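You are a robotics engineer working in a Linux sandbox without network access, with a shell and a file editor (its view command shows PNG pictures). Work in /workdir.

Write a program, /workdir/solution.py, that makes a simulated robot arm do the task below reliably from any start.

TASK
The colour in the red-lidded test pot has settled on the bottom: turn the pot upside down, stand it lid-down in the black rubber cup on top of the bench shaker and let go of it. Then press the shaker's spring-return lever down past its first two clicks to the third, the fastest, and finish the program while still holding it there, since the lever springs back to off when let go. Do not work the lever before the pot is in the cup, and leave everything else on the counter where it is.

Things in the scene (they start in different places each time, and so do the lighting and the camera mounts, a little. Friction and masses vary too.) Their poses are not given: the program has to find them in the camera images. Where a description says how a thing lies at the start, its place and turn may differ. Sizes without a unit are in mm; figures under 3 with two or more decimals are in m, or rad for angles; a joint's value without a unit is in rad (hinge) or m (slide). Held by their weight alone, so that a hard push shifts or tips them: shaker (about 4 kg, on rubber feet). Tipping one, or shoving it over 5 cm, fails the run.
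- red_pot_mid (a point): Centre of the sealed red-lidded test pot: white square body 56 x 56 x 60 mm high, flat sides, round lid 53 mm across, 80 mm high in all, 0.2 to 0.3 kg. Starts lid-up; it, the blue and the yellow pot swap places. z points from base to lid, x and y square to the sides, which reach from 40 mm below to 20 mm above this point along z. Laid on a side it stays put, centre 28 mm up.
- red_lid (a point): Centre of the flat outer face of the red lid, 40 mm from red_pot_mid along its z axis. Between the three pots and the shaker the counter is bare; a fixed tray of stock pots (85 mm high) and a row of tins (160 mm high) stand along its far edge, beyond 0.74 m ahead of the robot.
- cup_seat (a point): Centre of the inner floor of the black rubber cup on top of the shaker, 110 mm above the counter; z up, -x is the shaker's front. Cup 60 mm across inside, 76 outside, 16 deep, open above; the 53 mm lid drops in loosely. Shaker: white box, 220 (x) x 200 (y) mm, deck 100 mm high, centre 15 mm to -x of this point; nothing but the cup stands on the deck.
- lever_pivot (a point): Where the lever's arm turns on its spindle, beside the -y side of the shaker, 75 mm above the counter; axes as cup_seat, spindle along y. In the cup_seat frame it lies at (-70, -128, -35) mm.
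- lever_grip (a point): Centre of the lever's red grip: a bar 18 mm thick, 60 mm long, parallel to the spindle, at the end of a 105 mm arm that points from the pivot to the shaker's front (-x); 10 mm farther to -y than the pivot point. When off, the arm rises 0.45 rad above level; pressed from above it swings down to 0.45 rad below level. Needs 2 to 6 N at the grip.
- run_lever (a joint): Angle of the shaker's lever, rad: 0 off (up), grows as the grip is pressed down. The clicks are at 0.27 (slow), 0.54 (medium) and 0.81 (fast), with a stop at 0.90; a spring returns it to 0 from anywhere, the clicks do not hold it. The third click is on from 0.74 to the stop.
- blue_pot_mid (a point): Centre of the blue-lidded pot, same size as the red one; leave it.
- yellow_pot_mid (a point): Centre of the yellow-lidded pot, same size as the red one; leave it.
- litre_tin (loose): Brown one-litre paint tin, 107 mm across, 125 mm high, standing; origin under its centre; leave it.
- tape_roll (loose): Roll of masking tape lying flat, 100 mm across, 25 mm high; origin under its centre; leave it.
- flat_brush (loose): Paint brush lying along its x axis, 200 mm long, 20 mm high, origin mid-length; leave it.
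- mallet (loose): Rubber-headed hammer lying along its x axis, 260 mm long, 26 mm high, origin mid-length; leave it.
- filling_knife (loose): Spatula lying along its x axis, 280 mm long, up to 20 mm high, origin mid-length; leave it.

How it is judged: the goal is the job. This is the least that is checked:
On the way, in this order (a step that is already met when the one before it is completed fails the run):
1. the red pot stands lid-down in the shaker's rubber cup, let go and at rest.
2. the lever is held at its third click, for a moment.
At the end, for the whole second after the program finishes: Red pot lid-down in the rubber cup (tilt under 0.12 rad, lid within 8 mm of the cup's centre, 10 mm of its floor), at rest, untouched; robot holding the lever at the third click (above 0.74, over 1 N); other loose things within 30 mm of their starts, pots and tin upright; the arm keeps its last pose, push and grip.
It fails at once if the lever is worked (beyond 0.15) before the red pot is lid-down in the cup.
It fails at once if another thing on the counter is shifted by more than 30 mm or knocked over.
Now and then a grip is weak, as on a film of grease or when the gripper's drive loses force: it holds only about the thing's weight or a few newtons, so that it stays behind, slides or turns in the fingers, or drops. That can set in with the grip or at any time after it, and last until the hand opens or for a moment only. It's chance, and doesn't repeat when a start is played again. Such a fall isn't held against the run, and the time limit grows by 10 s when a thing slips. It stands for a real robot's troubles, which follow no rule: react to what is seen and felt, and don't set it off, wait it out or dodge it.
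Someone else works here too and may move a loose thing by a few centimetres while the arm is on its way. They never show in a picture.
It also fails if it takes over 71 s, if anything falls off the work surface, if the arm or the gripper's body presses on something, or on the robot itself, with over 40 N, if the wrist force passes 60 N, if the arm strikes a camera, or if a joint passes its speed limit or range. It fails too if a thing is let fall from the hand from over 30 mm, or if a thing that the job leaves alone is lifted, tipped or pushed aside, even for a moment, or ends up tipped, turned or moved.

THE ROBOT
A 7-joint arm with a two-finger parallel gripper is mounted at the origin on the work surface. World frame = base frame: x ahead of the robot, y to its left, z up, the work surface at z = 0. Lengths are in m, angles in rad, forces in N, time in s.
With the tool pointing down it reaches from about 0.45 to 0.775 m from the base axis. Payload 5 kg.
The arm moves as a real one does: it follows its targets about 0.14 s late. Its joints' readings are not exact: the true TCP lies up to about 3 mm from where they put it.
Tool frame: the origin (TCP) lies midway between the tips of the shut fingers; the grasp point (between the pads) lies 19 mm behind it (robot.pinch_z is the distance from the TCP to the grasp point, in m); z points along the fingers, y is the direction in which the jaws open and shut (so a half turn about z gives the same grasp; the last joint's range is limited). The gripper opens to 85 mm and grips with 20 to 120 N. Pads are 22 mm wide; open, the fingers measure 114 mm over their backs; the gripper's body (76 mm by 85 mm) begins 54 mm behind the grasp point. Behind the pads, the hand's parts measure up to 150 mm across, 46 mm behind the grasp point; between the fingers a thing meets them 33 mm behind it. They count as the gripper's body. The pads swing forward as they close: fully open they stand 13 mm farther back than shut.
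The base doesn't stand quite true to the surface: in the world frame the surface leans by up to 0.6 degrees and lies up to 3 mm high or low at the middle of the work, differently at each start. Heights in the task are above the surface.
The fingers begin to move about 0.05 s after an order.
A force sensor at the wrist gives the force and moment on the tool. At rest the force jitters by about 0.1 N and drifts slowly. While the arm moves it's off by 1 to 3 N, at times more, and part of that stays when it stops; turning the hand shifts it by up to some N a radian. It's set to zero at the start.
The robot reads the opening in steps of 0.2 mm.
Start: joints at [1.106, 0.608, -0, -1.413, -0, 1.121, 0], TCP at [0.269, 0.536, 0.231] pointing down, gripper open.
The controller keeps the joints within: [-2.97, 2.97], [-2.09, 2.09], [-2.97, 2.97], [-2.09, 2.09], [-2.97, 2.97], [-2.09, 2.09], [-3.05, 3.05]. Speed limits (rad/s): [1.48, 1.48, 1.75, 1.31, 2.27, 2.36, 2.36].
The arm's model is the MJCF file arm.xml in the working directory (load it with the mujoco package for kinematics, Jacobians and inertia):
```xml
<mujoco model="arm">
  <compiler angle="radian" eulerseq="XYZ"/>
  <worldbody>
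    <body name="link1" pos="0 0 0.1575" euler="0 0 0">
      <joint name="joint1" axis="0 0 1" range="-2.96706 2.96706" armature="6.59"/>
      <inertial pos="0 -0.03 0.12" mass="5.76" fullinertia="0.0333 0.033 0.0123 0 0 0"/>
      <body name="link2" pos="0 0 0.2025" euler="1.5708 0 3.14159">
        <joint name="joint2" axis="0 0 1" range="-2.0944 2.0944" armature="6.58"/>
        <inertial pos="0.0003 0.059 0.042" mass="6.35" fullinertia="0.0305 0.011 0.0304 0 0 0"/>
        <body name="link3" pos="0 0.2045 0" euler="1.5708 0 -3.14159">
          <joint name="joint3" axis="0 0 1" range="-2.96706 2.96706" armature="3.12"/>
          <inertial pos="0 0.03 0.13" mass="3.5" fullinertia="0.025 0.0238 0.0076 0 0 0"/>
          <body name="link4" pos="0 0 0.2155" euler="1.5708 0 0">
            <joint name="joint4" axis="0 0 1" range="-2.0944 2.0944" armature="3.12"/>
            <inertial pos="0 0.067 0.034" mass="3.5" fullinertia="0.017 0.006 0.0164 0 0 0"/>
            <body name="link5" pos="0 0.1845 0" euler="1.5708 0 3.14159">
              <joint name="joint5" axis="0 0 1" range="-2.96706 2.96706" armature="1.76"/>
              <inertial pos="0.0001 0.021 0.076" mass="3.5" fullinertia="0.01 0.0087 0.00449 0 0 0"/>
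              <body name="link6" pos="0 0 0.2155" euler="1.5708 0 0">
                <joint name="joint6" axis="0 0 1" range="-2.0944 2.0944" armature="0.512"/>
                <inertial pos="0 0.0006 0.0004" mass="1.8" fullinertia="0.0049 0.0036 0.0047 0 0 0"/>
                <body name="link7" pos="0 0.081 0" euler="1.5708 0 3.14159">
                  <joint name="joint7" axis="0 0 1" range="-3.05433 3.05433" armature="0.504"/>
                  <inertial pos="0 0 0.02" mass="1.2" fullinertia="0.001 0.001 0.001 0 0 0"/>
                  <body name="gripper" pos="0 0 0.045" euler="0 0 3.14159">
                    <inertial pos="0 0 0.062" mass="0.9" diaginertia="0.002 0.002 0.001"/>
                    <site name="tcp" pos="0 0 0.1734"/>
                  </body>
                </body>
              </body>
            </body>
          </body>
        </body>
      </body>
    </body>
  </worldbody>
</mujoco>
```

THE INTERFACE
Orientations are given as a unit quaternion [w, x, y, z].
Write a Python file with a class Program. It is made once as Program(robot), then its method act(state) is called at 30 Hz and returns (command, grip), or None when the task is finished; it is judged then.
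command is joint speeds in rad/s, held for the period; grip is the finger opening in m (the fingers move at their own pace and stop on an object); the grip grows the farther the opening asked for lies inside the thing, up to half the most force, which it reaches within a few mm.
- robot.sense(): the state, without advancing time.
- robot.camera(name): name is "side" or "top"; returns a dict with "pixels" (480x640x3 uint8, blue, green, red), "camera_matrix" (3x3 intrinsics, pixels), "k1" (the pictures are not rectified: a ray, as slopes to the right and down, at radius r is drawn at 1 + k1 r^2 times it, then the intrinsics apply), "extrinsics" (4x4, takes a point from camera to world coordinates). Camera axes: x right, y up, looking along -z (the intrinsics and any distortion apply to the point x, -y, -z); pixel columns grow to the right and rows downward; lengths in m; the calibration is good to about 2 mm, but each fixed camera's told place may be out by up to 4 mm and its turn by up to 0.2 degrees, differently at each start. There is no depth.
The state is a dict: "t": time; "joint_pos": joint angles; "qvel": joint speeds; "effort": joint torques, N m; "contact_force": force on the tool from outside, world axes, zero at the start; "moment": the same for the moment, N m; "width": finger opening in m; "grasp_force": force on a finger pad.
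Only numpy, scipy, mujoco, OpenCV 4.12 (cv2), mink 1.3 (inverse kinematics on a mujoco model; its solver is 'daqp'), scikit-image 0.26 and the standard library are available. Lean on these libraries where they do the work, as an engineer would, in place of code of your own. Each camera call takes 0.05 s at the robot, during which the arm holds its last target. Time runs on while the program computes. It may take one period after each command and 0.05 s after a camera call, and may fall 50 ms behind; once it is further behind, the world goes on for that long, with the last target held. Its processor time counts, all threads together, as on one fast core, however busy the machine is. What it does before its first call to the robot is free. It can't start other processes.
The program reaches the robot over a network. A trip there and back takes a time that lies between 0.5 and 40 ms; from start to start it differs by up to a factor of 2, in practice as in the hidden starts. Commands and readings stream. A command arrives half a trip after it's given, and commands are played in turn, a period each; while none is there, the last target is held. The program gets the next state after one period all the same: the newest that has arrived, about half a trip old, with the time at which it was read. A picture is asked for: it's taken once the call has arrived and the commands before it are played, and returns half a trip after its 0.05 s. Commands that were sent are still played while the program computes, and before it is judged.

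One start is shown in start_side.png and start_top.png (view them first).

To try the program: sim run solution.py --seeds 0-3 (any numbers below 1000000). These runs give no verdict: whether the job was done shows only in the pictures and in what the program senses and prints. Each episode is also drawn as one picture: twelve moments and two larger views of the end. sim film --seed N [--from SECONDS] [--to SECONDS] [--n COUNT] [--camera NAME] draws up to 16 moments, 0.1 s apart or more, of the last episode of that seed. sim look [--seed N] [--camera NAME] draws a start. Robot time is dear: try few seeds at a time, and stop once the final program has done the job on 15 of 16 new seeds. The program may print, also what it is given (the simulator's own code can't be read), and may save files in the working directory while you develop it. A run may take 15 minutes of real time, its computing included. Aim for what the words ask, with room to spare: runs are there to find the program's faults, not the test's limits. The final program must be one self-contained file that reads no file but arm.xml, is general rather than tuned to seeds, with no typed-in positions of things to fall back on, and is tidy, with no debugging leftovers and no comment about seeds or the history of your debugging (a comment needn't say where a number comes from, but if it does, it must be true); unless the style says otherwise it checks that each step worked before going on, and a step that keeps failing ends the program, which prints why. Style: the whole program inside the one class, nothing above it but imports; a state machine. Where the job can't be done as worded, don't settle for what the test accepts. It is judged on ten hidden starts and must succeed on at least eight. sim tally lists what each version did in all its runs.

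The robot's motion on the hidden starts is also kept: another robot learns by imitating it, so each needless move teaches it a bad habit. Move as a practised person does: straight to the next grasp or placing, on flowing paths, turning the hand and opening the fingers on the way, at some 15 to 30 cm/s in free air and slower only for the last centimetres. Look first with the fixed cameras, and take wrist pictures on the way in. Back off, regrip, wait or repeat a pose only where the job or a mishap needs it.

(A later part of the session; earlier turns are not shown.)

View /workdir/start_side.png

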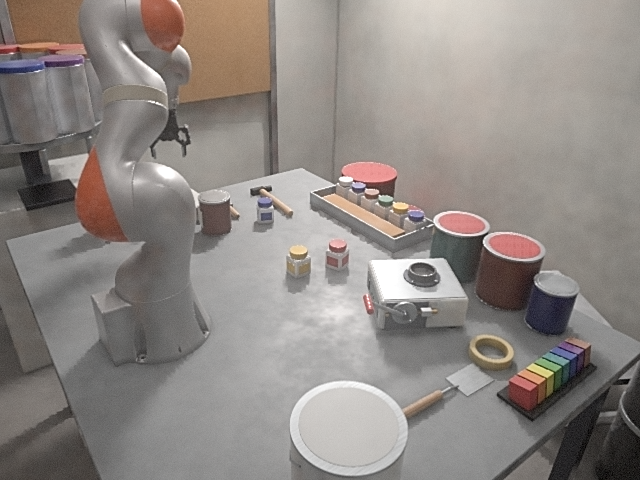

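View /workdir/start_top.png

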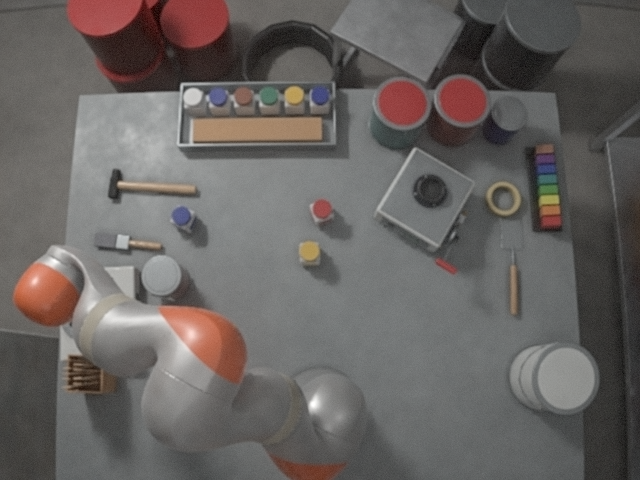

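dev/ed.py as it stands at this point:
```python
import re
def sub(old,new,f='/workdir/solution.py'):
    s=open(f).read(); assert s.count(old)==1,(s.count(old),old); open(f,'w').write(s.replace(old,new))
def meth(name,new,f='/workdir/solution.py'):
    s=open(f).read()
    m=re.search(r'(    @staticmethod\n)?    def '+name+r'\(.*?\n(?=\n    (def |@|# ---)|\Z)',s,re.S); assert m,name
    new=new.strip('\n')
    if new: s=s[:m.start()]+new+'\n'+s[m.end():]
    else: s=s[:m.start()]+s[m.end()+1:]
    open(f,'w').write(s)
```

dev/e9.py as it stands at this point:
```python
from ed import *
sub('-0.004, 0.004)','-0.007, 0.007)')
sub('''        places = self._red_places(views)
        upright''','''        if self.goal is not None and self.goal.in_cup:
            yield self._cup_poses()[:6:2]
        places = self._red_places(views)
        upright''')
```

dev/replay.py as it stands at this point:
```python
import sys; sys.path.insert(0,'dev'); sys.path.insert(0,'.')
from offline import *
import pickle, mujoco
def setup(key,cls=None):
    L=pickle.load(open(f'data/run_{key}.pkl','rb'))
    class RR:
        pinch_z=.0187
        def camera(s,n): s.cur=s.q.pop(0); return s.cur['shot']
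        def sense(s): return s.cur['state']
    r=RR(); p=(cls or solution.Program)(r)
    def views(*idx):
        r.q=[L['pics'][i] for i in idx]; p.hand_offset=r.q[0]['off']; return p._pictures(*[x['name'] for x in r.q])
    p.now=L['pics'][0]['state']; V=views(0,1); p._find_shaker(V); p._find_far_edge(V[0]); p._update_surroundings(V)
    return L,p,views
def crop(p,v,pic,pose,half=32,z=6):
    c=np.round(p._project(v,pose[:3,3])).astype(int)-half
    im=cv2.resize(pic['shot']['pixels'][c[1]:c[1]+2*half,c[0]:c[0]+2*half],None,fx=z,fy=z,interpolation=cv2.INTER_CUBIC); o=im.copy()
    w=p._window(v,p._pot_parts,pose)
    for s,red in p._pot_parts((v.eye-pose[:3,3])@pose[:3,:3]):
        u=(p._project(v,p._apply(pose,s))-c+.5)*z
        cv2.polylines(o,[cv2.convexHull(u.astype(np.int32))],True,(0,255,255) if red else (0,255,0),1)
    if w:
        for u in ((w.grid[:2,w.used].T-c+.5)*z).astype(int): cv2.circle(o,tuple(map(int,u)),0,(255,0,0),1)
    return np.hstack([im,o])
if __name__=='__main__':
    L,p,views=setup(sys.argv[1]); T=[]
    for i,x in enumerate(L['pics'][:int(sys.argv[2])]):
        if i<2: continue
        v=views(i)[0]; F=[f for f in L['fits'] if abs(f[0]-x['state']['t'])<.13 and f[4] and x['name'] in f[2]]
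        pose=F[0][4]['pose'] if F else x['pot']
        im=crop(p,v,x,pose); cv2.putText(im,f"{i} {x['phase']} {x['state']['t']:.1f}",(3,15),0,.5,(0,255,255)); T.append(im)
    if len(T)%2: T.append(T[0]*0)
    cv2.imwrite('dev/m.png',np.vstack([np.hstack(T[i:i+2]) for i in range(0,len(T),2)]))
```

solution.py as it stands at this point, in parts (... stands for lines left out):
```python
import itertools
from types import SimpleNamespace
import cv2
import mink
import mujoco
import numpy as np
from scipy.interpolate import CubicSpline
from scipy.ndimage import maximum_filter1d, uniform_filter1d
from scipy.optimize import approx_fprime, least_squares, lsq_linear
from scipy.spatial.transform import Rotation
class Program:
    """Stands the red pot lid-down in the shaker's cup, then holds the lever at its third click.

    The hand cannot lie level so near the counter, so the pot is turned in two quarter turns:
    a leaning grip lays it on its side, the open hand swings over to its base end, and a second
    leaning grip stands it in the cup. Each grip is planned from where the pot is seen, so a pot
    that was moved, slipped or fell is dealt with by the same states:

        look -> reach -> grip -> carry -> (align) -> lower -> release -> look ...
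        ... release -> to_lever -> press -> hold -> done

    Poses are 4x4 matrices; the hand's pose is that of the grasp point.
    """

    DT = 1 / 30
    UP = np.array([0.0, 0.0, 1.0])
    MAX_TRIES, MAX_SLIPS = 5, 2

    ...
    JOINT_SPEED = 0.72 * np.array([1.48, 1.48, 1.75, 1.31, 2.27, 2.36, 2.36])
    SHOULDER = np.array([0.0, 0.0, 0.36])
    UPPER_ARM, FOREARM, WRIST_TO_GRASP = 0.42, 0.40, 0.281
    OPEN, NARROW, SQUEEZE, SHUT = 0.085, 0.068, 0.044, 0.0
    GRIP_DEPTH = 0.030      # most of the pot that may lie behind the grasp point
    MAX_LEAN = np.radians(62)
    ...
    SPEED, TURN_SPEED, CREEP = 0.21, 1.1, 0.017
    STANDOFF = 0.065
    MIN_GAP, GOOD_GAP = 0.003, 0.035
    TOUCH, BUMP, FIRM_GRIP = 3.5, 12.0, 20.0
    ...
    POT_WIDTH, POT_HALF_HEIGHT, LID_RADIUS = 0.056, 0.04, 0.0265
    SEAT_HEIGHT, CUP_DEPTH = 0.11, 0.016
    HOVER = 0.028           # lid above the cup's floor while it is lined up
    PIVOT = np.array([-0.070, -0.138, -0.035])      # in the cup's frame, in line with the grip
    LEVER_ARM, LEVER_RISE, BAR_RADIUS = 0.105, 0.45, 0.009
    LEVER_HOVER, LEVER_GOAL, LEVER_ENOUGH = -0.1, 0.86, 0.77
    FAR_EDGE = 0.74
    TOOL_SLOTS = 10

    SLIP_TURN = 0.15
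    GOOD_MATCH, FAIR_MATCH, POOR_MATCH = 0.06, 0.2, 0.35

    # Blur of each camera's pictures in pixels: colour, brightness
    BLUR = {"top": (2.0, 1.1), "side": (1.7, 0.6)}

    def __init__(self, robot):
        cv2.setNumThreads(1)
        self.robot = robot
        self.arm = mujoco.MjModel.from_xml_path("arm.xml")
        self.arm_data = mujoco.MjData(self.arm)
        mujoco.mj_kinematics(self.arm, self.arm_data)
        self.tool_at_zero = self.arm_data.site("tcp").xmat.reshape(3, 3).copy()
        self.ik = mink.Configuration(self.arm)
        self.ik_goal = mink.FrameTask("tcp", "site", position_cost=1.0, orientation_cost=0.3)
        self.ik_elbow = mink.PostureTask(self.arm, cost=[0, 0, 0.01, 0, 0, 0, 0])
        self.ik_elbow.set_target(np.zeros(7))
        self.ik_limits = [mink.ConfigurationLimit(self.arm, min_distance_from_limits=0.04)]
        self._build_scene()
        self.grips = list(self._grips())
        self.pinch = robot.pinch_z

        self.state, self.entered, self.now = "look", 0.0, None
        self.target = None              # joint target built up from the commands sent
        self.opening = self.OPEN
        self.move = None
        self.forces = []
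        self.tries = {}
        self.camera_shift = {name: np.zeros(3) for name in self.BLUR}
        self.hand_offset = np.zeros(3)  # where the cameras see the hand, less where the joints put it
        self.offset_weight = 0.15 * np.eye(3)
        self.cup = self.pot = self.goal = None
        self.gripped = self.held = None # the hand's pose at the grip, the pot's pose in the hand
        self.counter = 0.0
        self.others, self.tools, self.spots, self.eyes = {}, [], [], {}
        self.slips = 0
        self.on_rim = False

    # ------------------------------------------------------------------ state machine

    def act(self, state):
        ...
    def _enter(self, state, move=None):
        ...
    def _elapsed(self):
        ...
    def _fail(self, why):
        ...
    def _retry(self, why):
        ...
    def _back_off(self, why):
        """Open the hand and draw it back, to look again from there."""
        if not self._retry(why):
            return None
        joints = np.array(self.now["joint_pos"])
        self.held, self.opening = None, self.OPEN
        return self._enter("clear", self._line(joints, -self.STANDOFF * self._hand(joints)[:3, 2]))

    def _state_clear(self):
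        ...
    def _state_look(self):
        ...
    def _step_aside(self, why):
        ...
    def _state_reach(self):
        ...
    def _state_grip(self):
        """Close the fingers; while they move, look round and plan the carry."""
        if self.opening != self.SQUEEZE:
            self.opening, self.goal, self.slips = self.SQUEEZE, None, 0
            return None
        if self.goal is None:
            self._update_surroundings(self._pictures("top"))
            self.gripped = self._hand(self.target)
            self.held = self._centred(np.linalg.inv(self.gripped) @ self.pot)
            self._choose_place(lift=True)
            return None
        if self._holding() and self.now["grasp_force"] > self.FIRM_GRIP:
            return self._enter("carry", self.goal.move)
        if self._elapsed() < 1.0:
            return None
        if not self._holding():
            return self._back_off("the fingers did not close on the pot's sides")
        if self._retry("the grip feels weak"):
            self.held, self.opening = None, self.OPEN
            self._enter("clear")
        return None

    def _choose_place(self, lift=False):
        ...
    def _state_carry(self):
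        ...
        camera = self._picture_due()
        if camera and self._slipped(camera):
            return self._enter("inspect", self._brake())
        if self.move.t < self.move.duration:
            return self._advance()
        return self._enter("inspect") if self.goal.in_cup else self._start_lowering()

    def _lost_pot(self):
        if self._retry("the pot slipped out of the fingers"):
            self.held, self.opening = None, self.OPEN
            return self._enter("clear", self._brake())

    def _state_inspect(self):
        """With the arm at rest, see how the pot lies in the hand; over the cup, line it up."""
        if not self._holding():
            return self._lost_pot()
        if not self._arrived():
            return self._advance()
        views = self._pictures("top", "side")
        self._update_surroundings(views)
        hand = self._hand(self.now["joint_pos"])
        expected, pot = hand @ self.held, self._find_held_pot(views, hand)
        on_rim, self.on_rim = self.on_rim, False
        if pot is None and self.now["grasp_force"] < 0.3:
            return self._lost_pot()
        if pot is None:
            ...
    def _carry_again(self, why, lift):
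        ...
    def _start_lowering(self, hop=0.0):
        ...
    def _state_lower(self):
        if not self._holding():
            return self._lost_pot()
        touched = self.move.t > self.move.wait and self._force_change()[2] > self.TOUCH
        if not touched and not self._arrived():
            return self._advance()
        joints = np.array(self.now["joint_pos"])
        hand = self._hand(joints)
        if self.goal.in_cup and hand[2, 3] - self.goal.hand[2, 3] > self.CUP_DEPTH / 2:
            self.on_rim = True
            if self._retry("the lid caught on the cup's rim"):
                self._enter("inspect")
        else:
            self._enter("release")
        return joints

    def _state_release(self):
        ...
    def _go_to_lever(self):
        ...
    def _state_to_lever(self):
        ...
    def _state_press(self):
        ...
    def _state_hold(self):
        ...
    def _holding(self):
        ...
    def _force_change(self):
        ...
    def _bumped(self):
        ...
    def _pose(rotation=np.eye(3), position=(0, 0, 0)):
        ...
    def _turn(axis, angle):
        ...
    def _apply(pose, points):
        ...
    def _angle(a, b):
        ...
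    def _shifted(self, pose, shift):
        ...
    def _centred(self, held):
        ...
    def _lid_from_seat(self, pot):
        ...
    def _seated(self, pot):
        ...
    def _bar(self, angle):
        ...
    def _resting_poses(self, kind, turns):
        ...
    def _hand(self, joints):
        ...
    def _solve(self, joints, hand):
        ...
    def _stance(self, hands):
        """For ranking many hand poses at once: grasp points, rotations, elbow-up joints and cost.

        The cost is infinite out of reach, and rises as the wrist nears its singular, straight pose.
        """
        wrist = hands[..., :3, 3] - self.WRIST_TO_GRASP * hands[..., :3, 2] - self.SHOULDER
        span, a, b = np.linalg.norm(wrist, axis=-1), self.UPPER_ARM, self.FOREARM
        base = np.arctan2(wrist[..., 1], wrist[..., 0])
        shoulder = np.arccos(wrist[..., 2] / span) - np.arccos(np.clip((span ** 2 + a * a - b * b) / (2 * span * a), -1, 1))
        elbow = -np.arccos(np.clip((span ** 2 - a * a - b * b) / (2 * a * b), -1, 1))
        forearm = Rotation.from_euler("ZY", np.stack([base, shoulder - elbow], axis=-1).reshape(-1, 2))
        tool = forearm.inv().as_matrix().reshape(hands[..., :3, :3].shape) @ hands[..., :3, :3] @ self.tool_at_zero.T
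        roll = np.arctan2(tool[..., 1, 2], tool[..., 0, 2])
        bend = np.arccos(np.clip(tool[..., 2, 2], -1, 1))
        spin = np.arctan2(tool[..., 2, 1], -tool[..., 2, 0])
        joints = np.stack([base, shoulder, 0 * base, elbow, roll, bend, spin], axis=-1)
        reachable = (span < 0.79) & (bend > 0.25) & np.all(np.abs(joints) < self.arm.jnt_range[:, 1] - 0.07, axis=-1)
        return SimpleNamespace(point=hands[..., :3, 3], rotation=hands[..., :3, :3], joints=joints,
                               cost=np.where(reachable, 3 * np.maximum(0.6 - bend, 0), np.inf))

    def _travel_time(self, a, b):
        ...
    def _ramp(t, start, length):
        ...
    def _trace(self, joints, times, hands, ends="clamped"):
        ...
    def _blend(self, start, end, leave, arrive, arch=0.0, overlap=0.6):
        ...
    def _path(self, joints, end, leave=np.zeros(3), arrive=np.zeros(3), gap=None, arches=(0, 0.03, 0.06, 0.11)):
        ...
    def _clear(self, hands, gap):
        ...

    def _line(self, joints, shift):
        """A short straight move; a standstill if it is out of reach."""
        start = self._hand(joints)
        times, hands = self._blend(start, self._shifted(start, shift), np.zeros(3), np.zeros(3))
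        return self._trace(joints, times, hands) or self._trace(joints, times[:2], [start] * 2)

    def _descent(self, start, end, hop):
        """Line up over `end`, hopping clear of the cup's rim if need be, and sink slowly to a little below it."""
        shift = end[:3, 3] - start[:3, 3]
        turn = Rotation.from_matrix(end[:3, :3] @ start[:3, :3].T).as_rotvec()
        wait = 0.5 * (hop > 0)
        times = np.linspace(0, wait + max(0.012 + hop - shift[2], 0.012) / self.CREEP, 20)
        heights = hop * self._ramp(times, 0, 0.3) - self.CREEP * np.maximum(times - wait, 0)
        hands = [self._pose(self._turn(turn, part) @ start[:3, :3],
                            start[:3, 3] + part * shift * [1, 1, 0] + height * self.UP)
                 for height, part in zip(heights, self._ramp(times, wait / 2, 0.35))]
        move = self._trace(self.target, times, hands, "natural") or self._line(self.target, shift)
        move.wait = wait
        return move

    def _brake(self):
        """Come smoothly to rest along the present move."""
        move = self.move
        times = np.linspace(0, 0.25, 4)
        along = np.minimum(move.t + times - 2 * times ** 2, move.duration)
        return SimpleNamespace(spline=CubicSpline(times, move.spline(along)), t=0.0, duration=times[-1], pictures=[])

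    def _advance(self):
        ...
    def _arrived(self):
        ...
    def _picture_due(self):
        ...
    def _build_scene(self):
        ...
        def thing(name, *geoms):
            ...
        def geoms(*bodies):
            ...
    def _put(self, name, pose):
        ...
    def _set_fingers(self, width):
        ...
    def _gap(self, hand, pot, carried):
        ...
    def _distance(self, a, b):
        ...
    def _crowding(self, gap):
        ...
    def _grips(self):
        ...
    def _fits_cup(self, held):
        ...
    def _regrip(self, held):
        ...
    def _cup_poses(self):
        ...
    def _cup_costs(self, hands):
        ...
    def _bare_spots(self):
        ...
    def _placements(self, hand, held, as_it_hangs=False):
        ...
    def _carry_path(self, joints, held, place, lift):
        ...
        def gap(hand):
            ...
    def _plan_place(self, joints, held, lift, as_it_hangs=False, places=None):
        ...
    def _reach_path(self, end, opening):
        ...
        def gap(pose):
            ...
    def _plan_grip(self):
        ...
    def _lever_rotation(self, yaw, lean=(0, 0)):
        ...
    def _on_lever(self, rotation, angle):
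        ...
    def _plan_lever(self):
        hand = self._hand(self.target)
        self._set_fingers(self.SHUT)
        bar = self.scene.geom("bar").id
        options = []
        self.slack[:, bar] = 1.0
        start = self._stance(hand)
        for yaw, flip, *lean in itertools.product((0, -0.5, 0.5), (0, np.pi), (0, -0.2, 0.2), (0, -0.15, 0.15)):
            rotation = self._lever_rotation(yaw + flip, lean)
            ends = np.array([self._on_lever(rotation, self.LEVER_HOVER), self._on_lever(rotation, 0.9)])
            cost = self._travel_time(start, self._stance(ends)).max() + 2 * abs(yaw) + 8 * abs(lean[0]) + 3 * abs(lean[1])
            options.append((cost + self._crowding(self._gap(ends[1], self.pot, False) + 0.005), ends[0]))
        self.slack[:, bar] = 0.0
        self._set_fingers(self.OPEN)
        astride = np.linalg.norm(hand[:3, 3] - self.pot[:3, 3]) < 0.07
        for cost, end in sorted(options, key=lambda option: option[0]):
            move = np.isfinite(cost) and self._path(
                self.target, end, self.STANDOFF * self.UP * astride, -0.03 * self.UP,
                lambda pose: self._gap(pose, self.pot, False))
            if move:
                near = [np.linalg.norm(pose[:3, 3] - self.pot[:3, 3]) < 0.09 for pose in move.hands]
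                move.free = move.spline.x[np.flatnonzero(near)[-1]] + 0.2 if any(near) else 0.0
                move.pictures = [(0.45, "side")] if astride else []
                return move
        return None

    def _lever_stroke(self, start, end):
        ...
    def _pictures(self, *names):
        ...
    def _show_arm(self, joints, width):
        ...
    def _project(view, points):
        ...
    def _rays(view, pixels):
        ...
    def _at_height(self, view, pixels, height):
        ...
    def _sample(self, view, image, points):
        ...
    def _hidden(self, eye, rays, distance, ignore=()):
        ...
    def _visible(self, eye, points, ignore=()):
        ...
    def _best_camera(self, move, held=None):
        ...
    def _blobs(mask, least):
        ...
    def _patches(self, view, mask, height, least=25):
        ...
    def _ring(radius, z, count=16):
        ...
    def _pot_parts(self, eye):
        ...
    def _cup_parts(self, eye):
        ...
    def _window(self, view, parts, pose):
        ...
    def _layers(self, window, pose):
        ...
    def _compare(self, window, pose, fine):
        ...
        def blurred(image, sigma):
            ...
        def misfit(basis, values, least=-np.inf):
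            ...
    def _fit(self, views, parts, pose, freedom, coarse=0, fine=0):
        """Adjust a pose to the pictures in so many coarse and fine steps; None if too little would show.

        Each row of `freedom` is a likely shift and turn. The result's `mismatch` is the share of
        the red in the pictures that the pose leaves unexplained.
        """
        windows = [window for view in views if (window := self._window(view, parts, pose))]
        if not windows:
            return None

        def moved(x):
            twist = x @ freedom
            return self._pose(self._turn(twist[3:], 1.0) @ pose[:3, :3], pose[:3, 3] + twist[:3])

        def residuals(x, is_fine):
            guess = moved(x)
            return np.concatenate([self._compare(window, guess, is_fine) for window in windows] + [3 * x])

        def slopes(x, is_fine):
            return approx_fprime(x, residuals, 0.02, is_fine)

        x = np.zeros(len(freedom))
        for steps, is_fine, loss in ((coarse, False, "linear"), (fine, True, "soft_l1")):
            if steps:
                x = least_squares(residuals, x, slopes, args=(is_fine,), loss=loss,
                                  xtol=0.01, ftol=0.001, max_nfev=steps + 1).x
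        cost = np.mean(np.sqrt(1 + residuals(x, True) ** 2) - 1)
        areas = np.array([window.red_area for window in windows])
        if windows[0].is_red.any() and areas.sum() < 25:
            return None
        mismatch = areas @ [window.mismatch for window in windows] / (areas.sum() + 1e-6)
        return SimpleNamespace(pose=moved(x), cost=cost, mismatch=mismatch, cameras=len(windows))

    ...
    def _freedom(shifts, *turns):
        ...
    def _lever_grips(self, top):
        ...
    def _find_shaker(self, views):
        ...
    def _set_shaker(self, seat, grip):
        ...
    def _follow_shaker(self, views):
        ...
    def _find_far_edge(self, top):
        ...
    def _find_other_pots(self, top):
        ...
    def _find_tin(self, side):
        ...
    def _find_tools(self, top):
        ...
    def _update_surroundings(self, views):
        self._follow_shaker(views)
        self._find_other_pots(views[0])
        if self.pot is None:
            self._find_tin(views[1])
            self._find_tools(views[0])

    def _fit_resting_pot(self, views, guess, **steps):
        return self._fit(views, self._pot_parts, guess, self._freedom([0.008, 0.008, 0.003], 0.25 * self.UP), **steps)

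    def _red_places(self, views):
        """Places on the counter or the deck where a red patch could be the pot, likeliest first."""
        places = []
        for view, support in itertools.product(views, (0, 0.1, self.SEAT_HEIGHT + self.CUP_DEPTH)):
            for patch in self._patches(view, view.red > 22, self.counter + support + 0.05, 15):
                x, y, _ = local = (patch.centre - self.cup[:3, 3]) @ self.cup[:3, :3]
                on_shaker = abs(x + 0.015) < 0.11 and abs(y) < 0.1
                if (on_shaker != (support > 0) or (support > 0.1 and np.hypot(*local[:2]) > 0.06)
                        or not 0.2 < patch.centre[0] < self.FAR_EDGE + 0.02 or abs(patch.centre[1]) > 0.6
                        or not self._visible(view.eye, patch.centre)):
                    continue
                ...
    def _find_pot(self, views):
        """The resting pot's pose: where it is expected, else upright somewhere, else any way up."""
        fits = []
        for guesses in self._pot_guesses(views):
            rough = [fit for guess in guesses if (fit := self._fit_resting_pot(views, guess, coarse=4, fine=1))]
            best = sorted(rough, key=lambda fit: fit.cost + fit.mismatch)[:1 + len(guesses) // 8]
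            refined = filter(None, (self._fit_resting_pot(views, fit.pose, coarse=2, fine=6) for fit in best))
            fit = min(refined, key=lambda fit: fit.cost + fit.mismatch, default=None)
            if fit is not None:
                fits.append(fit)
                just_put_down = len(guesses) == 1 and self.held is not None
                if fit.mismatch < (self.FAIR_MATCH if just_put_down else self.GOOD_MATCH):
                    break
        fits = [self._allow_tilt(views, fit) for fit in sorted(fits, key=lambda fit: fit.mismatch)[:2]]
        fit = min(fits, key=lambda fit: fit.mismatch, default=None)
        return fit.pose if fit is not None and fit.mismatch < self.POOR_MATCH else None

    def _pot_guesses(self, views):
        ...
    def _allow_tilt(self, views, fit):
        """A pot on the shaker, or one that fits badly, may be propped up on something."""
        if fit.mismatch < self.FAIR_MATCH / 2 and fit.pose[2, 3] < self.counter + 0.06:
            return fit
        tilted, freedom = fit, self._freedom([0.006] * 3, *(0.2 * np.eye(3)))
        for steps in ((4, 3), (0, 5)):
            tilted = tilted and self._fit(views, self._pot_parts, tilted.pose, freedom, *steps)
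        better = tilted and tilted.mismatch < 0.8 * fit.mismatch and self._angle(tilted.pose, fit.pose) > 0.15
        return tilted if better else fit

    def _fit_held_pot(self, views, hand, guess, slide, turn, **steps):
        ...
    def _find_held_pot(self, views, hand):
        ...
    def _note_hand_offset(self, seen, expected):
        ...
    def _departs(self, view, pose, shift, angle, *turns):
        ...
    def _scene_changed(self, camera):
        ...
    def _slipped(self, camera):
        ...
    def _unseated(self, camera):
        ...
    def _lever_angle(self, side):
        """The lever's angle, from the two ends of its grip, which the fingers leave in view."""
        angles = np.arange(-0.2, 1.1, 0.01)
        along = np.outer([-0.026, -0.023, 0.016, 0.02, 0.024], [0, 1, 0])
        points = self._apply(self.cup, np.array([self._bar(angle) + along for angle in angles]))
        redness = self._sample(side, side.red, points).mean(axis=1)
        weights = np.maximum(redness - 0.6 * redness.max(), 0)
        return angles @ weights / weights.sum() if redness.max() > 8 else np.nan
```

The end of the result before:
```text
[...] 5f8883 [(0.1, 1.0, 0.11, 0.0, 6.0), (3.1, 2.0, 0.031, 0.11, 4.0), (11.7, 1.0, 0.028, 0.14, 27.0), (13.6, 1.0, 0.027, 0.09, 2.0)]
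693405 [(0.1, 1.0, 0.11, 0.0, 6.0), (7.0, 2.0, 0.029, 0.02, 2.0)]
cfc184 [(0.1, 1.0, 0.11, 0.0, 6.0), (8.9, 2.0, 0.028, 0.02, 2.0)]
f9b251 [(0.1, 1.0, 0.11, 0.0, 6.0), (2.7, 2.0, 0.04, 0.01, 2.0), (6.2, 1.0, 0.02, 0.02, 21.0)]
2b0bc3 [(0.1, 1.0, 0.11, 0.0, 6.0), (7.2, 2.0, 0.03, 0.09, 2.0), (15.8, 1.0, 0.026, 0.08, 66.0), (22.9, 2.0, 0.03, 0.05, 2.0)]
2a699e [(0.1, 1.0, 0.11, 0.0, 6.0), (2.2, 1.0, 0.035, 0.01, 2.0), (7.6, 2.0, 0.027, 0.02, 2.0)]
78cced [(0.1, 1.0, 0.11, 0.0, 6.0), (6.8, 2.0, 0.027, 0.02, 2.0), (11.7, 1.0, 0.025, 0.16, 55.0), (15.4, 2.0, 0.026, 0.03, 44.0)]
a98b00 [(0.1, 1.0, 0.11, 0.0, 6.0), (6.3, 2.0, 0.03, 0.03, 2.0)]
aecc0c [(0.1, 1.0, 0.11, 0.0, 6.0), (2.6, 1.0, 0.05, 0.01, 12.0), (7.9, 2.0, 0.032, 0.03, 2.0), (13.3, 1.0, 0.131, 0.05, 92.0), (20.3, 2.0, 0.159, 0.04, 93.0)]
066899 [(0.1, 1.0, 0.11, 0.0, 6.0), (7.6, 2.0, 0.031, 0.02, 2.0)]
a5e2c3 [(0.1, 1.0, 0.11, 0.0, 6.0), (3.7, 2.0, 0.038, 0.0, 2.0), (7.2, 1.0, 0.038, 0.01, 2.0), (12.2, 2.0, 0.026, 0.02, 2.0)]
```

```bash
cd /workdir/dev && cp ../solution.py sol_backup.py && cat > e9.py <<'E'
from ed import *
sub('''        look -> reach -> grip -> carry -> (align) -> lower -> release -> look ...
        ... release -> to_lever -> press -> hold -> done

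''','''        look -> reach -> grip -> carry -> lower -> release ->             (on to its side)
        look -> reach -> grip -> carry -> inspect -> lower -> release ->  (into the cup)
        to_lever -> press -> hold -> done

    Mishaps lead back to "look" by way of "dropped" and "clear", or to "failed" if they keep coming.
''')
sub('''    SLIP_TURN = 0.15
    GOOD_MATCH, FAIR_MATCH, POOR_MATCH = 0.06, 0.2, 0.35

    # Blur of each camera's pictures in pixels: colour, brightness
    BLUR = {"top": (2.0, 1.1), "side": (1.7, 0.6)}
''','''    # Sight
    SLIP_TURN = 0.15
    GOOD_MATCH, FAIR_MATCH, POOR_MATCH = 0.06, 0.2, 0.35
    BLUR = {"top": (2.0, 1.1), "side": (1.7, 0.6)}      # in pixels: of colour, of brightness
''')
sub('''        self.gripped = self.held = None # the hand's pose at the grip, the pot's pose in the hand
''','''        self.gripped = None             # the hand's pose at the last grip
        self.held = None                # the pot's pose in the hand
''')
sub('''        self.on_rim = False

    # ---''','''        self.on_rim = False
        self.unloaded = np.zeros(3)     # the wrist force just above the lever
        self.lever_goal = self.LEVER_GOAL

    # ---''')
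meth('_lost_pot','''
    def _lost_pot(self):
        if not self._retry("the pot slipped out of the fingers"):
            return None
        left_behind = np.linalg.norm((self._hand(self.target) @ self.held - self.pot)[:3, 3]) < 0.04
        self.held, self.opening = None, self.OPEN
        return self._enter("clear" if left_behind else "dropped", self._brake())

    def _state_dropped(self):
        """Stop, then draw back so that both cameras see the fallen pot once it is at rest."""
        if not self._arrived():
            return self._advance()
        return self._enter("clear", self._withdrawal(self.target))
''')
sub('''        joints = np.array(self.now["joint_pos"])
        self.held, self.opening = None, self.OPEN
        return self._enter("clear", self._line(joints, -self.STANDOFF * self._hand(joints)[:3, 2]))
''','''        self.held, self.opening = None, self.OPEN
        return self._enter("clear", self._withdrawal(np.array(self.now["joint_pos"])))
''')
sub('''    def _descent(self''','''    def _withdrawal(self, joints):
        return self._line(joints, -self.STANDOFF * self._hand(joints)[:3, 2])

    def _descent(self''')
sub('''        """Come smoothly to rest along the present move."""
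        move = self.move
''','''        """Come smoothly to rest along the present move, if there is one."""
        move = self.move
        if move is None:
            return None
''')
sub('mismatch=mismatch, cameras=len(windows))','''mismatch=mismatch,
                               eyes=[window.view.eye for window in windows])''')
meth('_fit_resting_pot','''
    def _fit_resting_pot(self, views, guess, **steps):
        fit = self._fit(views, self._pot_parts, guess, self._freedom([0.008, 0.008, 0.003], 0.25 * self.UP), **steps)
        if fit is not None and len(fit.eyes) == 1:
            # One camera cannot tell the height, so that of the guess stands.
            ray = fit.pose[:3, 3] - fit.eyes[0]
            fit.pose = self._shifted(fit.pose, ray * (guess[2, 3] - fit.pose[2, 3]) / ray[2])
        return fit
''')
sub('''        better = tilted and tilted.mismatch < 0.8 * fit.mismatch and self._angle(tilted.pose, fit.pose) > 0.15
''','''        better = (tilted and len(tilted.eyes) > 1 and tilted.mismatch < 0.8 * fit.mismatch
                  and self._angle(tilted.pose, fit.pose) > 0.15)
''')
sub('''        shoulder = np.arccos(wrist[..., 2] / span) - np.arccos(np.clip((span ** 2 + a * a - b * b) / (2 * span * a), -1, 1))
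''','''        raised = np.arccos(np.clip((span ** 2 + a * a - b * b) / (2 * span * a), -1, 1))
        shoulder = np.arccos(wrist[..., 2] / span) - raised
''')
sub('''            cost = self._travel_time(start, self._stance(ends)).max() + 2 * abs(yaw) + 8 * abs(lean[0]) + 3 * abs(lean[1])
''','''            askew = 2 * abs(yaw) + 8 * abs(lean[0]) + 3 * abs(lean[1])
            cost = self._travel_time(start, self._stance(ends)).max() + askew
''')
sub('''        """The lever's angle, from the two ends of its grip, which the fingers leave in view."""''','''        """The lever's angle, from the two ends of its grip, which the fingers leave in view; NaN if unseen."""''')
E
python e9.py; sed -i 's/f.cameras/len(f.eyes)/' wrap_tail.py; cd ..; awk 'length>120' solution.py; grep -n cameras dev/*.py | grep -v logged | grep -v sol_backup| grep -v '^dev/e' | head; OMP_NUM_THREADS=1 python dev/offline.py | tail -30
OMP_NUM_THREADS=1 python - <<'E'
import sys; sys.path.insert(0,'dev')
from replay import *
from types import SimpleNamespace as N
L,p,views=setup('aecc0c')
for i,ic in ((3,None),(10,True),(14,True)):
    V=views(i,i+1); p.pot=L['pics'][i]['pot']; p.held=None; p.goal=N(in_cup=True) if ic else None
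    q=p._find_pot(V); print(i,q[:3,3].round(3),q[:3,2].round(2))
E
```

```text
dev/basin.py:18:            print('  look',q[:3,3],'mis %.3f cams %d t %.2f'%(f.mismatch,f.cameras,t),E)
dev/t.py:6:    if f[0]>22 and f[4]: print('%.1f'%f[0],f[1],f[2],(f[4]['pose']-f[3])[:3,3]*1e3,'%.3f %.3f'%(p._angle(f[4]['pose'],f[3]),f[4]['mismatch']),f[4]['cameras'],(f[4]['pose'][:3,3]+.04*f[4]['pose'][:3,2]-p.cup[:3,3])*1e3)
    carry T=2.2 v 0.71 at [ 0.512 -0.275  0.196] lean az   60 tilt 45 gap 12 zmax 0.21 trav [0.2 0.6 0.  0.2 1.4 0.4 1.7] []
    lever T=1.8 v 0.65 at [ 0.303 -0.353  0.158] lean az  -49 tilt  0 gap  0 zmax 0.22 trav [0.7 0.4 0.  0.5 0.8 0.6 0.5] side
20 cup [ 0.569 -0.203  0.111] pot [ 0.613 -0.026  0.038] mis 0.003 2 far 0.83 -0.13 t 0.06 0.18 0.17
    reach T=3.3 v 0.26 at [ 0.613 -0.011  0.047] lean az   92 tilt 45 gap 12 zmax 0.25 trav [0.8 0.5 0.  0.3 0.9 0.2 0.8] top
    carry T=2.3 v 0.71 at [0.62  0.068 0.06 ] lean az  -88 tilt 45 gap 35 zmax 0.09 trav [0.5 0.5 0.  0.2 1.7 0.6 1.6] side
     replan 0.05
    reach T=1.7 v 0.71 at [0.619 0.096 0.035] lean az   92 tilt 45 gap 12 zmax 0.04 trav [0.7 0.4 0.  0.4 1.6 0.9 1.6] []
    carry T=3.1 v 0.70 at [ 0.572 -0.197  0.197] lean az   60 tilt 45 gap 12 zmax 0.21 trav [0.5 0.3 0.  0.2 0.3 0.5 3.1] []
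    lever T=1.8 v 0.70 at [ 0.365 -0.279  0.159] lean az  -38 tilt  0 gap  0 zmax 0.22 trav [0.6 0.5 0.  0.7 0.7 0.8 0.6] side
21 cup [ 0.514 -0.14   0.109] pot [0.632 0.308 0.033] mis 0.006 2 far 0.83 -0.13 t 0.06 0.17 0.12
    reach T=2.3 v 0.49 at [0.618 0.313 0.042] lean az  160 tilt 45 gap 12 zmax 0.25 trav [0.4 0.4 0.  0.3 1.4 0.5 0.9] top
    carry T=3.1 v 0.70 at [0.616 0.308 0.058] lean az  120 tilt 45 gap 35 zmax 0.09 trav [0.2 0.4 0.  0.6 0.8 0.7 3.1] side
     replan 0.05
    reach T=1.6 v 0.71 at [0.629 0.284 0.034] lean az  -60 tilt 45 gap 12 zmax 0.04 trav [0.6 0.4 0.  0.4 1.6 0.8 1.3] []
    carry T=2.8 v 0.52 at [ 0.518 -0.135  0.196] lean az   45 tilt 45 gap 12 zmax 0.21 trav [0.1 0.6 0.  0.5 1.3 0.5 1.6] []
    lever T=1.7 v 0.69 at [ 0.374 -0.308  0.158] lean az  -39 tilt  0 gap  0 zmax 0.22 trav [0.7 0.5 0.  0.6 0.5 0.8 0.3] side
22 cup [ 0.569 -0.248  0.11 ] pot [ 0.522 -0.042  0.037] mis 0.005 2 far 0.83 -0.13 t 0.06 0.19 0.23
    reach T=3.3 v 0.30 at [ 0.529 -0.029  0.047] lean az   61 tilt 45 gap 12 zmax 0.25 trav [0.9 0.5 0.  0.5 0.6 0.4 0.6] top
    carry T=3.0 v 0.71 at [0.538 0.081 0.059] lean az  101 tilt 45 gap 35 zmax 0.09 trav [0.3 0.4 0.  0.4 0.4 0.5 3. ] side
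     replan 0.05
    reach T=1.9 v 0.71 at [0.544 0.054 0.035] lean az  -79 tilt 45 gap 12 zmax 0.04 trav [0.7 0.4 0.  0.4 1.7 1.  1.9] []
    carry T=2.2 v 0.71 at [ 0.572 -0.242  0.197] lean az   60 tilt 45 gap 12 zmax 0.21 trav [0.1 0.6 0.  0.4 1.5 0.5 1.6] []
    lever T=1.7 v 0.65 at [ 0.411 -0.399  0.159] lean az  -44 tilt  0 gap  0 zmax 0.22 trav [0.7 0.4 0.  0.4 0.7 0.6 0.2] side
23 cup [ 0.543 -0.177  0.111] pot [0.58  0.34  0.035] mis 0.021 2 far 0.83 -0.13 t 0.07 0.21 0.12
    reach T=2.5 v 0.59 at [0.591 0.33  0.044] lean az  -41 tilt 45 gap 12 zmax 0.25 trav [0.9 0.8 0.  0.9 0.6 0.6 0.9] top
    carry T=2.2 v 0.71 at [0.576 0.311 0.06 ] lean az  119 tilt 45 gap 35 zmax 0.09 trav [0.5 0.6 0.  0.6 1.4 0.8 1.5] side
     replan 0.05
    reach T=1.6 v 0.71 at [0.589 0.287 0.035] lean az  -61 tilt 45 gap 12 zmax 0.04 trav [0.6 0.4 0.  0.4 1.6 0.8 1.5] []
    carry T=2.9 v 0.45 at [ 0.546 -0.171  0.197] lean az   60 tilt 45 gap 12 zmax 0.21 trav [0.2 0.6 0.  0.3 1.4 0.4 1.5] []
    lever T=1.9 v 0.68 at [ 0.34  -0.264  0.159] lean az -109 tilt 11 gap  0 zmax 0.22 trav [0.8 0.5 0.  0.6 0.9 0.7 0.4] side
3 [0.471 0.295 0.041] [0. 0. 1.]
10 [ 0.562 -0.247  0.163] [ 0.03  0.35 -0.93]
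14 [ 0.569 -0.242  0.159] [-0.01  0.34 -0.94]
```

```bash
cd /workdir && OMP_NUM_THREADS=1 python dev/offline.py | grep -c NO; source dev/f.sh; f 21 "'drop',True,0.999,12,0"; f 22 "'drop',False,0.6,12,0"; sim tally | tail -3
```

```text
0
=== 'drop',True,0.999,12,0
seed 21: ran (33.25 s, 7.7 s of it while the program computed)
  peaks (forces smoothed over 0.04 s; joint_speed as a share of its limit): {'wrist_N': 19.53, 'joint_speed': 0.72}
     0.00 look>reach cpu 0.37 pot [0.632 0.308 0.033] zz 1.00 off [0. 0. 0.]
     7.22 lower>release cpu 0.00 height 1.8 dF [-2.8  1.7 15.6]
     7.45 look>reach cpu 0.15 pot [0.623 0.314 0.022] zz -0.00 off [ 4.4  7.3 -6.9]
    12.47 FAULT
    12.6 s: the pot is not where it should be
    12.53 inspect>carry cpu 0.09 
    12.7 s: the pot slipped out of the fingers
    12.74 carry>dropped cpu 0.00 
    13.07 dropped>clear cpu 0.00 
    13.97 clear>look cpu 0.00 
    14.1 s: no clear way to grip the pot
    14.01 look>clear cpu 3.32 pot [ 0.636 -0.002  0.039] zz 1.00 off [ 2.5  0.8 -8.1]
    18.62 clear>look cpu 0.00 
    18.66 look>reach cpu 4.09 pot [ 0.521 -0.131  0.155] zz -0.90 off [ 2.5  0.8 -8.1]
    25.88 inspect>lower cpu 0.09 
    27.61 lower>release cpu 0.00 height -1.1 dF [0.3 0.8 3.6]
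    27.81 release>to_lever cpu 0.02 
    Done: the pot is in the cup and the lever is held at 0.80 rad with 4.1 N.
    log 41b3a1
seed 21 drawn, picture: /workdir/pics/film_48_21.png
=== 'drop',False,0.6,12,0
seed 22: ran (22.55 s, 3.7 s of it while the program computed)
  peaks (forces smoothed over 0.04 s; joint_speed as a share of its limit): {'wrist_N': 17.32, 'joint_speed': 0.72}
     0.00 look>reach cpu 0.48 pot [ 0.522 -0.042  0.037] zz 1.00 off [0. 0. 0.]
    5.98 FAULT
    6.2 s: the pot slipped out of the fingers
     6.15 carry>dropped cpu 0.00 
     6.72 dropped>clear cpu 0.00 
     7.58 clear>look cpu 0.00 
     7.62 look>reach cpu 3.61 pot [0.52  0.042 0.026] zz 0.00 off [0. 0. 0.]
    15.18 inspect>lower cpu 0.09 
    16.92 lower>release cpu 0.00 height -1.3 dF [ 1.3  3.7 12.7]
    17.12 release>to_lever cpu 0.02 
    Done: the pot is in the cup and the lever is held at 0.80 rad with 4.6 N.
    log 355bad
seed 22 drawn, picture: /workdir/pics/film_49_22.png
version 16, dev/logged.py: 1 runs, on seeds 21; peak wrist force 20 N, highest fall 5 mm, largest shift of a thing to be left alone 0 mm
version 17, dev/logged.py: 1 runs, on seeds 22; peak wrist force 17 N, highest fall 13 mm, largest shift of a thing to be left alone 0 mm
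The program as it stands hasn't run.
```

```bash
cd /workdir && OMP_NUM_THREADS=1 python - <<'E'
import sys; sys.path.insert(0,'dev')
from replay import *
L,p,views=setup('41b3a1')
print(p.others,p.cup[:3,3])
for t,s,v,pose,f in L['fits']:
    if s!='reach' and f and (t>12 and f['mismatch']<.35): print(round(t,1),s,pose[:3,3].round(3),'->',f['pose'][:3,3].round(3),f['pose'][:3,2].round(2),'mis %.3f cost %.3f'%(f['mismatch'],f['cost']),len(f['eyes']))
T=[]
for i,x in enumerate(L['pics']):
    if 12<x['state']['t']<20:
        v=views(i)[0]; print(i,[q.round(3) for q in p._red_places([v])])
        c=np.round(p._project(v,p.cup[:3,3]+[0.04,0.05,.0])).astype(int)-70
        im=cv2.resize(x['shot']['pixels'][c[1]:c[1]+140,c[0]:c[0]+140],None,fx=3,fy=3,interpolation=cv2.INTER_CUBIC); cv2.putText(im,f"{i} {x['phase']} {x['state']['t']:.1f}",(3,15),0,.5,(0,255,255))
        cv2.circle(im,tuple(((p._project(v,np.array([.636,-.002,.039]))-c)*3).astype(int)),4,(0,255,0)); T.append(im)
while len(T)%3: T.append(T[0]*0)
cv2.imwrite('dev/m.png',np.vstack([np.hstack(T[i:i+3]) for i in range(0,len(T),3)]))
E
```

View /workdir/dev/m.png

```text
{'blue': array([ 0.633,  0.087, -0.001]), 'yellow': array([ 0.42 ,  0.072, -0.001])} [ 0.514 -0.14   0.109]
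12.6 inspect [ 0.513 -0.14   0.177] -> [ 0.507 -0.149  0.168] [-0.04 -0.04 -1.  ] mis 0.136 cost 0.314 2
14.1 look [ 0.515 -0.135  0.156] -> [ 0.517 -0.132  0.169] [ 0.  0. -1.] mis 0.227 cost 0.401 2
14.1 look [ 0.543 -0.108  0.139] -> [ 0.526 -0.124  0.131] [0. 0. 1.] mis 0.258 cost 0.270 2
14.1 look [ 0.543 -0.108  0.139] -> [ 0.528 -0.124  0.13 ] [0. 0. 1.] mis 0.315 cost 0.270 2
14.1 look [ 0.543 -0.108  0.139] -> [ 0.527 -0.124  0.131] [0. 0. 1.] mis 0.302 cost 0.272 2
14.1 look [ 0.543 -0.108  0.127] -> [ 0.544 -0.103  0.118] [0.74 0.67 0.  ] mis 0.347 cost 0.203 2
14.1 look [ 0.543 -0.108  0.127] -> [ 0.544 -0.102  0.118] [0.68 0.73 0.  ] mis 0.331 cost 0.220 2
14.1 look [ 0.543 -0.108  0.127] -> [ 0.546 -0.102  0.116] [0.67 0.74 0.  ] mis 0.313 cost 0.208 2
14.1 look [ 0.543 -0.108  0.127] -> [ 0.547 -0.1    0.117] [0.63 0.78 0.  ] mis 0.291 cost 0.203 2
14.1 look [ 0.543 -0.108  0.127] -> [ 0.547 -0.098  0.118] [0.31 0.95 0.  ] mis 0.343 cost 0.258 2
14.1 look [ 0.543 -0.108  0.139] -> [ 0.544 -0.094  0.146] [ 0.  0. -1.] mis 0.225 cost 0.382 2
14.1 look [ 0.543 -0.108  0.139] -> [ 0.538 -0.11   0.154] [ 0.  0. -1.] mis 0.136 cost 0.362 2
14.1 look [ 0.547 -0.1    0.117] -> [ 0.547 -0.102  0.117] [0.66 0.75 0.  ] mis 0.070 cost 0.193 1
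14.1 look [ 0.538 -0.11   0.154] -> [ 0.525 -0.124  0.165] [ 0.  0. -1.] mis 0.131 cost 0.269 2
14.1 look [ 0.546 -0.102  0.116] -> [ 0.547 -0.101  0.116] [0.66 0.75 0.  ] mis 0.075 cost 0.187 1
14.1 look [ 0.51  -0.145  0.165] -> [ 0.513 -0.137  0.17 ] [ 0.  0. -1.] mis 0.300 cost 0.385 2
14.1 look [ 0.51  -0.145  0.165] -> [ 0.515 -0.135  0.169] [ 0.  0. -1.] mis 0.268 cost 0.366 2
14.1 look [ 0.515 -0.135  0.169] -> [ 0.515 -0.135  0.169] [ 0.  0. -1.] mis 0.273 cost 0.375 2
14.1 look [ 0.513 -0.137  0.17 ] -> [ 0.515 -0.135  0.169] [ 0.  0. -1.] mis 0.276 cost 0.372 2
14.1 look [0.668 0.031 0.039] -> [0.638 0.004 0.039] [0. 0. 1.] mis 0.039 cost 0.157 1
14.1 look [0.668 0.031 0.039] -> [0.639 0.003 0.039] [0. 0. 1.] mis 0.030 cost 0.157 1
14.1 look [0.668 0.031 0.039] -> [0.639 0.003 0.039] [0. 0. 1.] mis 0.036 cost 0.164 1
14.1 look [0.668 0.031 0.027] -> [0.664 0.029 0.027] [0.77 0.64 0.  ] mis 0.152 cost 0.168 1
14.1 look [0.668 0.031 0.027] -> [0.662 0.026 0.027] [0.74 0.67 0.  ] mis 0.147 cost 0.168 1
14.1 look [0.668 0.031 0.027] -> [0.664 0.025 0.027] [0.56 0.83 0.  ] mis 0.133 cost 0.187 1
14.1 look [0.668 0.031 0.027] -> [0.666 0.032 0.027] [0.06 1.   0.  ] mis 0.200 cost 0.224 1
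14.1 look [0.668 0.031 0.027] -> [0.667 0.035 0.027] [-0.28  0.96  0.  ] mis 0.204 cost 0.217 1
14.1 look [0.668 0.031 0.027] -> [0.66  0.034 0.027] [-0.89  0.45  0.  ] mis 0.199 cost 0.219 1
14.1 look [0.668 0.031 0.027] -> [0.659 0.029 0.027] [-1.    0.08  0.  ] mis 0.201 cost 0.220 1
14.1 look [0.668 0.031 0.027] -> [0.662 0.024 0.027] [-0.67 -0.74  0.  ] mis 0.122 cost 0.187 1
14.1 look [0.668 0.031 0.027] -> [0.663 0.024 0.027] [-0.55 -0.84  0.  ] mis 0.120 cost 0.207 1
14.1 look [0.668 0.031 0.027] -> [0.663 0.024 0.027] [-0.6 -0.8  0. ] mis 0.113 cost 0.187 1
14.1 look [0.668 0.031 0.027] -> [0.662 0.025 0.027] [-0.55 -0.84  0.  ] mis 0.135 cost 0.193 1
14.1 look [0.668 0.031 0.039] -> [0.682 0.058 0.039] [ 0. -0. -1.] mis 0.094 cost 0.226 1
14.1 look [0.668 0.031 0.039] -> [0.68  0.05  0.039] [ 0.  0. -1.] mis 0.158 cost 0.240 1
14.1 look [0.668 0.031 0.039] -> [0.688 0.055 0.039] [ 0.  0. -1.] mis 0.046 cost 0.213 1
14.1 look [0.639 0.003 0.039] -> [ 0.636 -0.002  0.039] [0. 0. 1.] mis 0.029 cost 0.151 1
14.1 look [0.638 0.004 0.039] -> [ 0.635 -0.001  0.039] [0. 0. 1.] mis 0.044 cost 0.154 1
14.1 look [0.639 0.003 0.039] -> [ 0.636 -0.002  0.039] [0. 0. 1.] mis 0.032 cost 0.158 1
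14.1 look [ 0.547 -0.101  0.116] -> [ 0.548 -0.103  0.117] [ 0.67  0.74 -0.02] mis 0.074 cost 0.183 1
14.1 look [ 0.548 -0.103  0.117] -> [ 0.548 -0.103  0.116] [ 0.67  0.74 -0.02] mis 0.071 cost 0.176 1
18.8 look [ 0.521 -0.131  0.162] -> [ 0.527 -0.122  0.163] [ 0.  0. -1.] mis 0.182 cost 0.262 2
18.8 look [ 0.513 -0.151  0.139] -> [ 0.504 -0.149  0.149] [0. 0. 1.] mis 0.344 cost 0.372 2
18.8 look [ 0.513 -0.151  0.139] -> [ 0.502 -0.151  0.15 ] [0. 0. 1.] mis 0.311 cost 0.357 2
18.8 look [ 0.513 -0.151  0.127] -> [ 0.514 -0.146  0.138] [0.57 0.82 0.  ] mis 0.319 cost 0.397 2
18.8 look [ 0.504 -0.149  0.149] -> [ 0.498 -0.154  0.155] [0. 0. 1.] mis 0.335 cost 0.352 2
18.8 look [ 0.507 -0.148  0.153] -> [ 0.499 -0.154  0.15 ] [-0.73 -0.68  0.  ] mis 0.340 cost 0.377 2
18.8 look [ 0.507 -0.148  0.153] -> [ 0.496 -0.158  0.151] [-0.64 -0.77  0.  ] mis 0.257 cost 0.335 2
18.8 look [ 0.507 -0.148  0.153] -> [ 0.495 -0.159  0.151] [-0.62 -0.78  0.  ] mis 0.256 cost 0.340 2
18.8 look [ 0.507 -0.148  0.153] -> [ 0.496 -0.159  0.153] [-0.61 -0.79  0.  ] mis 0.263 cost 0.331 2
18.8 look [ 0.507 -0.148  0.165] -> [ 0.518 -0.135  0.169] [ 0.  0. -1.] mis 0.298 cost 0.413 2
18.8 look [ 0.507 -0.148  0.165] -> [ 0.517 -0.135  0.169] [ 0.  0. -1.] mis 0.329 cost 0.442 2
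18.8 look [ 0.486 -0.173  0.127] -> [ 0.489 -0.166  0.121] [0.78 0.63 0.  ] mis 0.333 cost 0.327 2
18.8 look [ 0.486 -0.173  0.127] -> [ 0.491 -0.169  0.122] [0.69 0.73 0.  ] mis 0.315 cost 0.369 2
18.8 look [ 0.486 -0.173  0.127] -> [ 0.489 -0.171  0.123] [0.69 0.72 0.  ] mis 0.264 cost 0.382 2
18.8 look [ 0.486 -0.173  0.127] -> [ 0.488 -0.175  0.125] [0.64 0.77 0.  ] mis 0.222 cost 0.369 2
18.8 look [ 0.488 -0.175  0.125] -> [ 0.491 -0.169  0.121] [0.69 0.73 0.  ] mis 0.260 cost 0.360 2
18.8 look [ 0.489 -0.171  0.123] -> [ 0.491 -0.169  0.122] [0.72 0.69 0.  ] mis 0.188 cost 0.331 2
18.8 look [0.666 0.031 0.039] -> [0.674 0.051 0.044] [ 0. -0. -1.] mis 0.220 cost 0.155 2
18.8 look [0.666 0.031 0.039] -> [0.68  0.048 0.045] [ 0.  0. -1.] mis 0.335 cost 0.157 2
18.8 look [0.674 0.051 0.044] -> [0.67  0.043 0.05 ] [ 0. -0. -1.] mis 0.350 cost 0.145 2
18.8 look [0.673 0.043 0.045] -> [0.67  0.041 0.051] [ 0.  0. -1.] mis 0.338 cost 0.137 2
18.8 look [ 0.527 -0.122  0.163] -> [ 0.521 -0.131  0.156] [-0.26 -0.34 -0.9 ] mis 0.012 cost 0.147 2
18.8 look [ 0.521 -0.131  0.156] -> [ 0.521 -0.131  0.155] [-0.27 -0.35 -0.9 ] mis 0.020 cost 0.151 2
18.8 look [ 0.491 -0.169  0.122] -> [ 0.492 -0.171  0.12 ] [ 0.7   0.71 -0.1 ] mis 0.166 cost 0.311 2
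26.0 inspect [ 0.513 -0.14   0.177] -> [ 0.514 -0.138  0.173] [-0.07 -0.07 -1.  ] mis 0.065 cost 0.197 2
28.3 to_lever [ 0.513 -0.14   0.148] -> [ 0.515 -0.14   0.149] [-0.04  0.01 -1.  ] mis 0.019 cost 0.267 1
8 []
9 [array([ 0.527, -0.125,  0.099]), array([ 0.495, -0.16 ,  0.125]), array([ 0.476, -0.185,  0.099])]
10 []
11 [array([ 0.668,  0.031, -0.001]), array([ 0.543, -0.108,  0.099]), array([ 0.51 , -0.145,  0.125]), array([ 0.484, -0.175,  0.099])]
12 [array([ 0.513, -0.151,  0.099]), array([ 0.507, -0.148,  0.125])]
13 [array([ 0.666,  0.031, -0.001]), array([ 0.542, -0.108,  0.099]), array([ 0.509, -0.144,  0.125]), array([ 0.486, -0.173,  0.099])]
```

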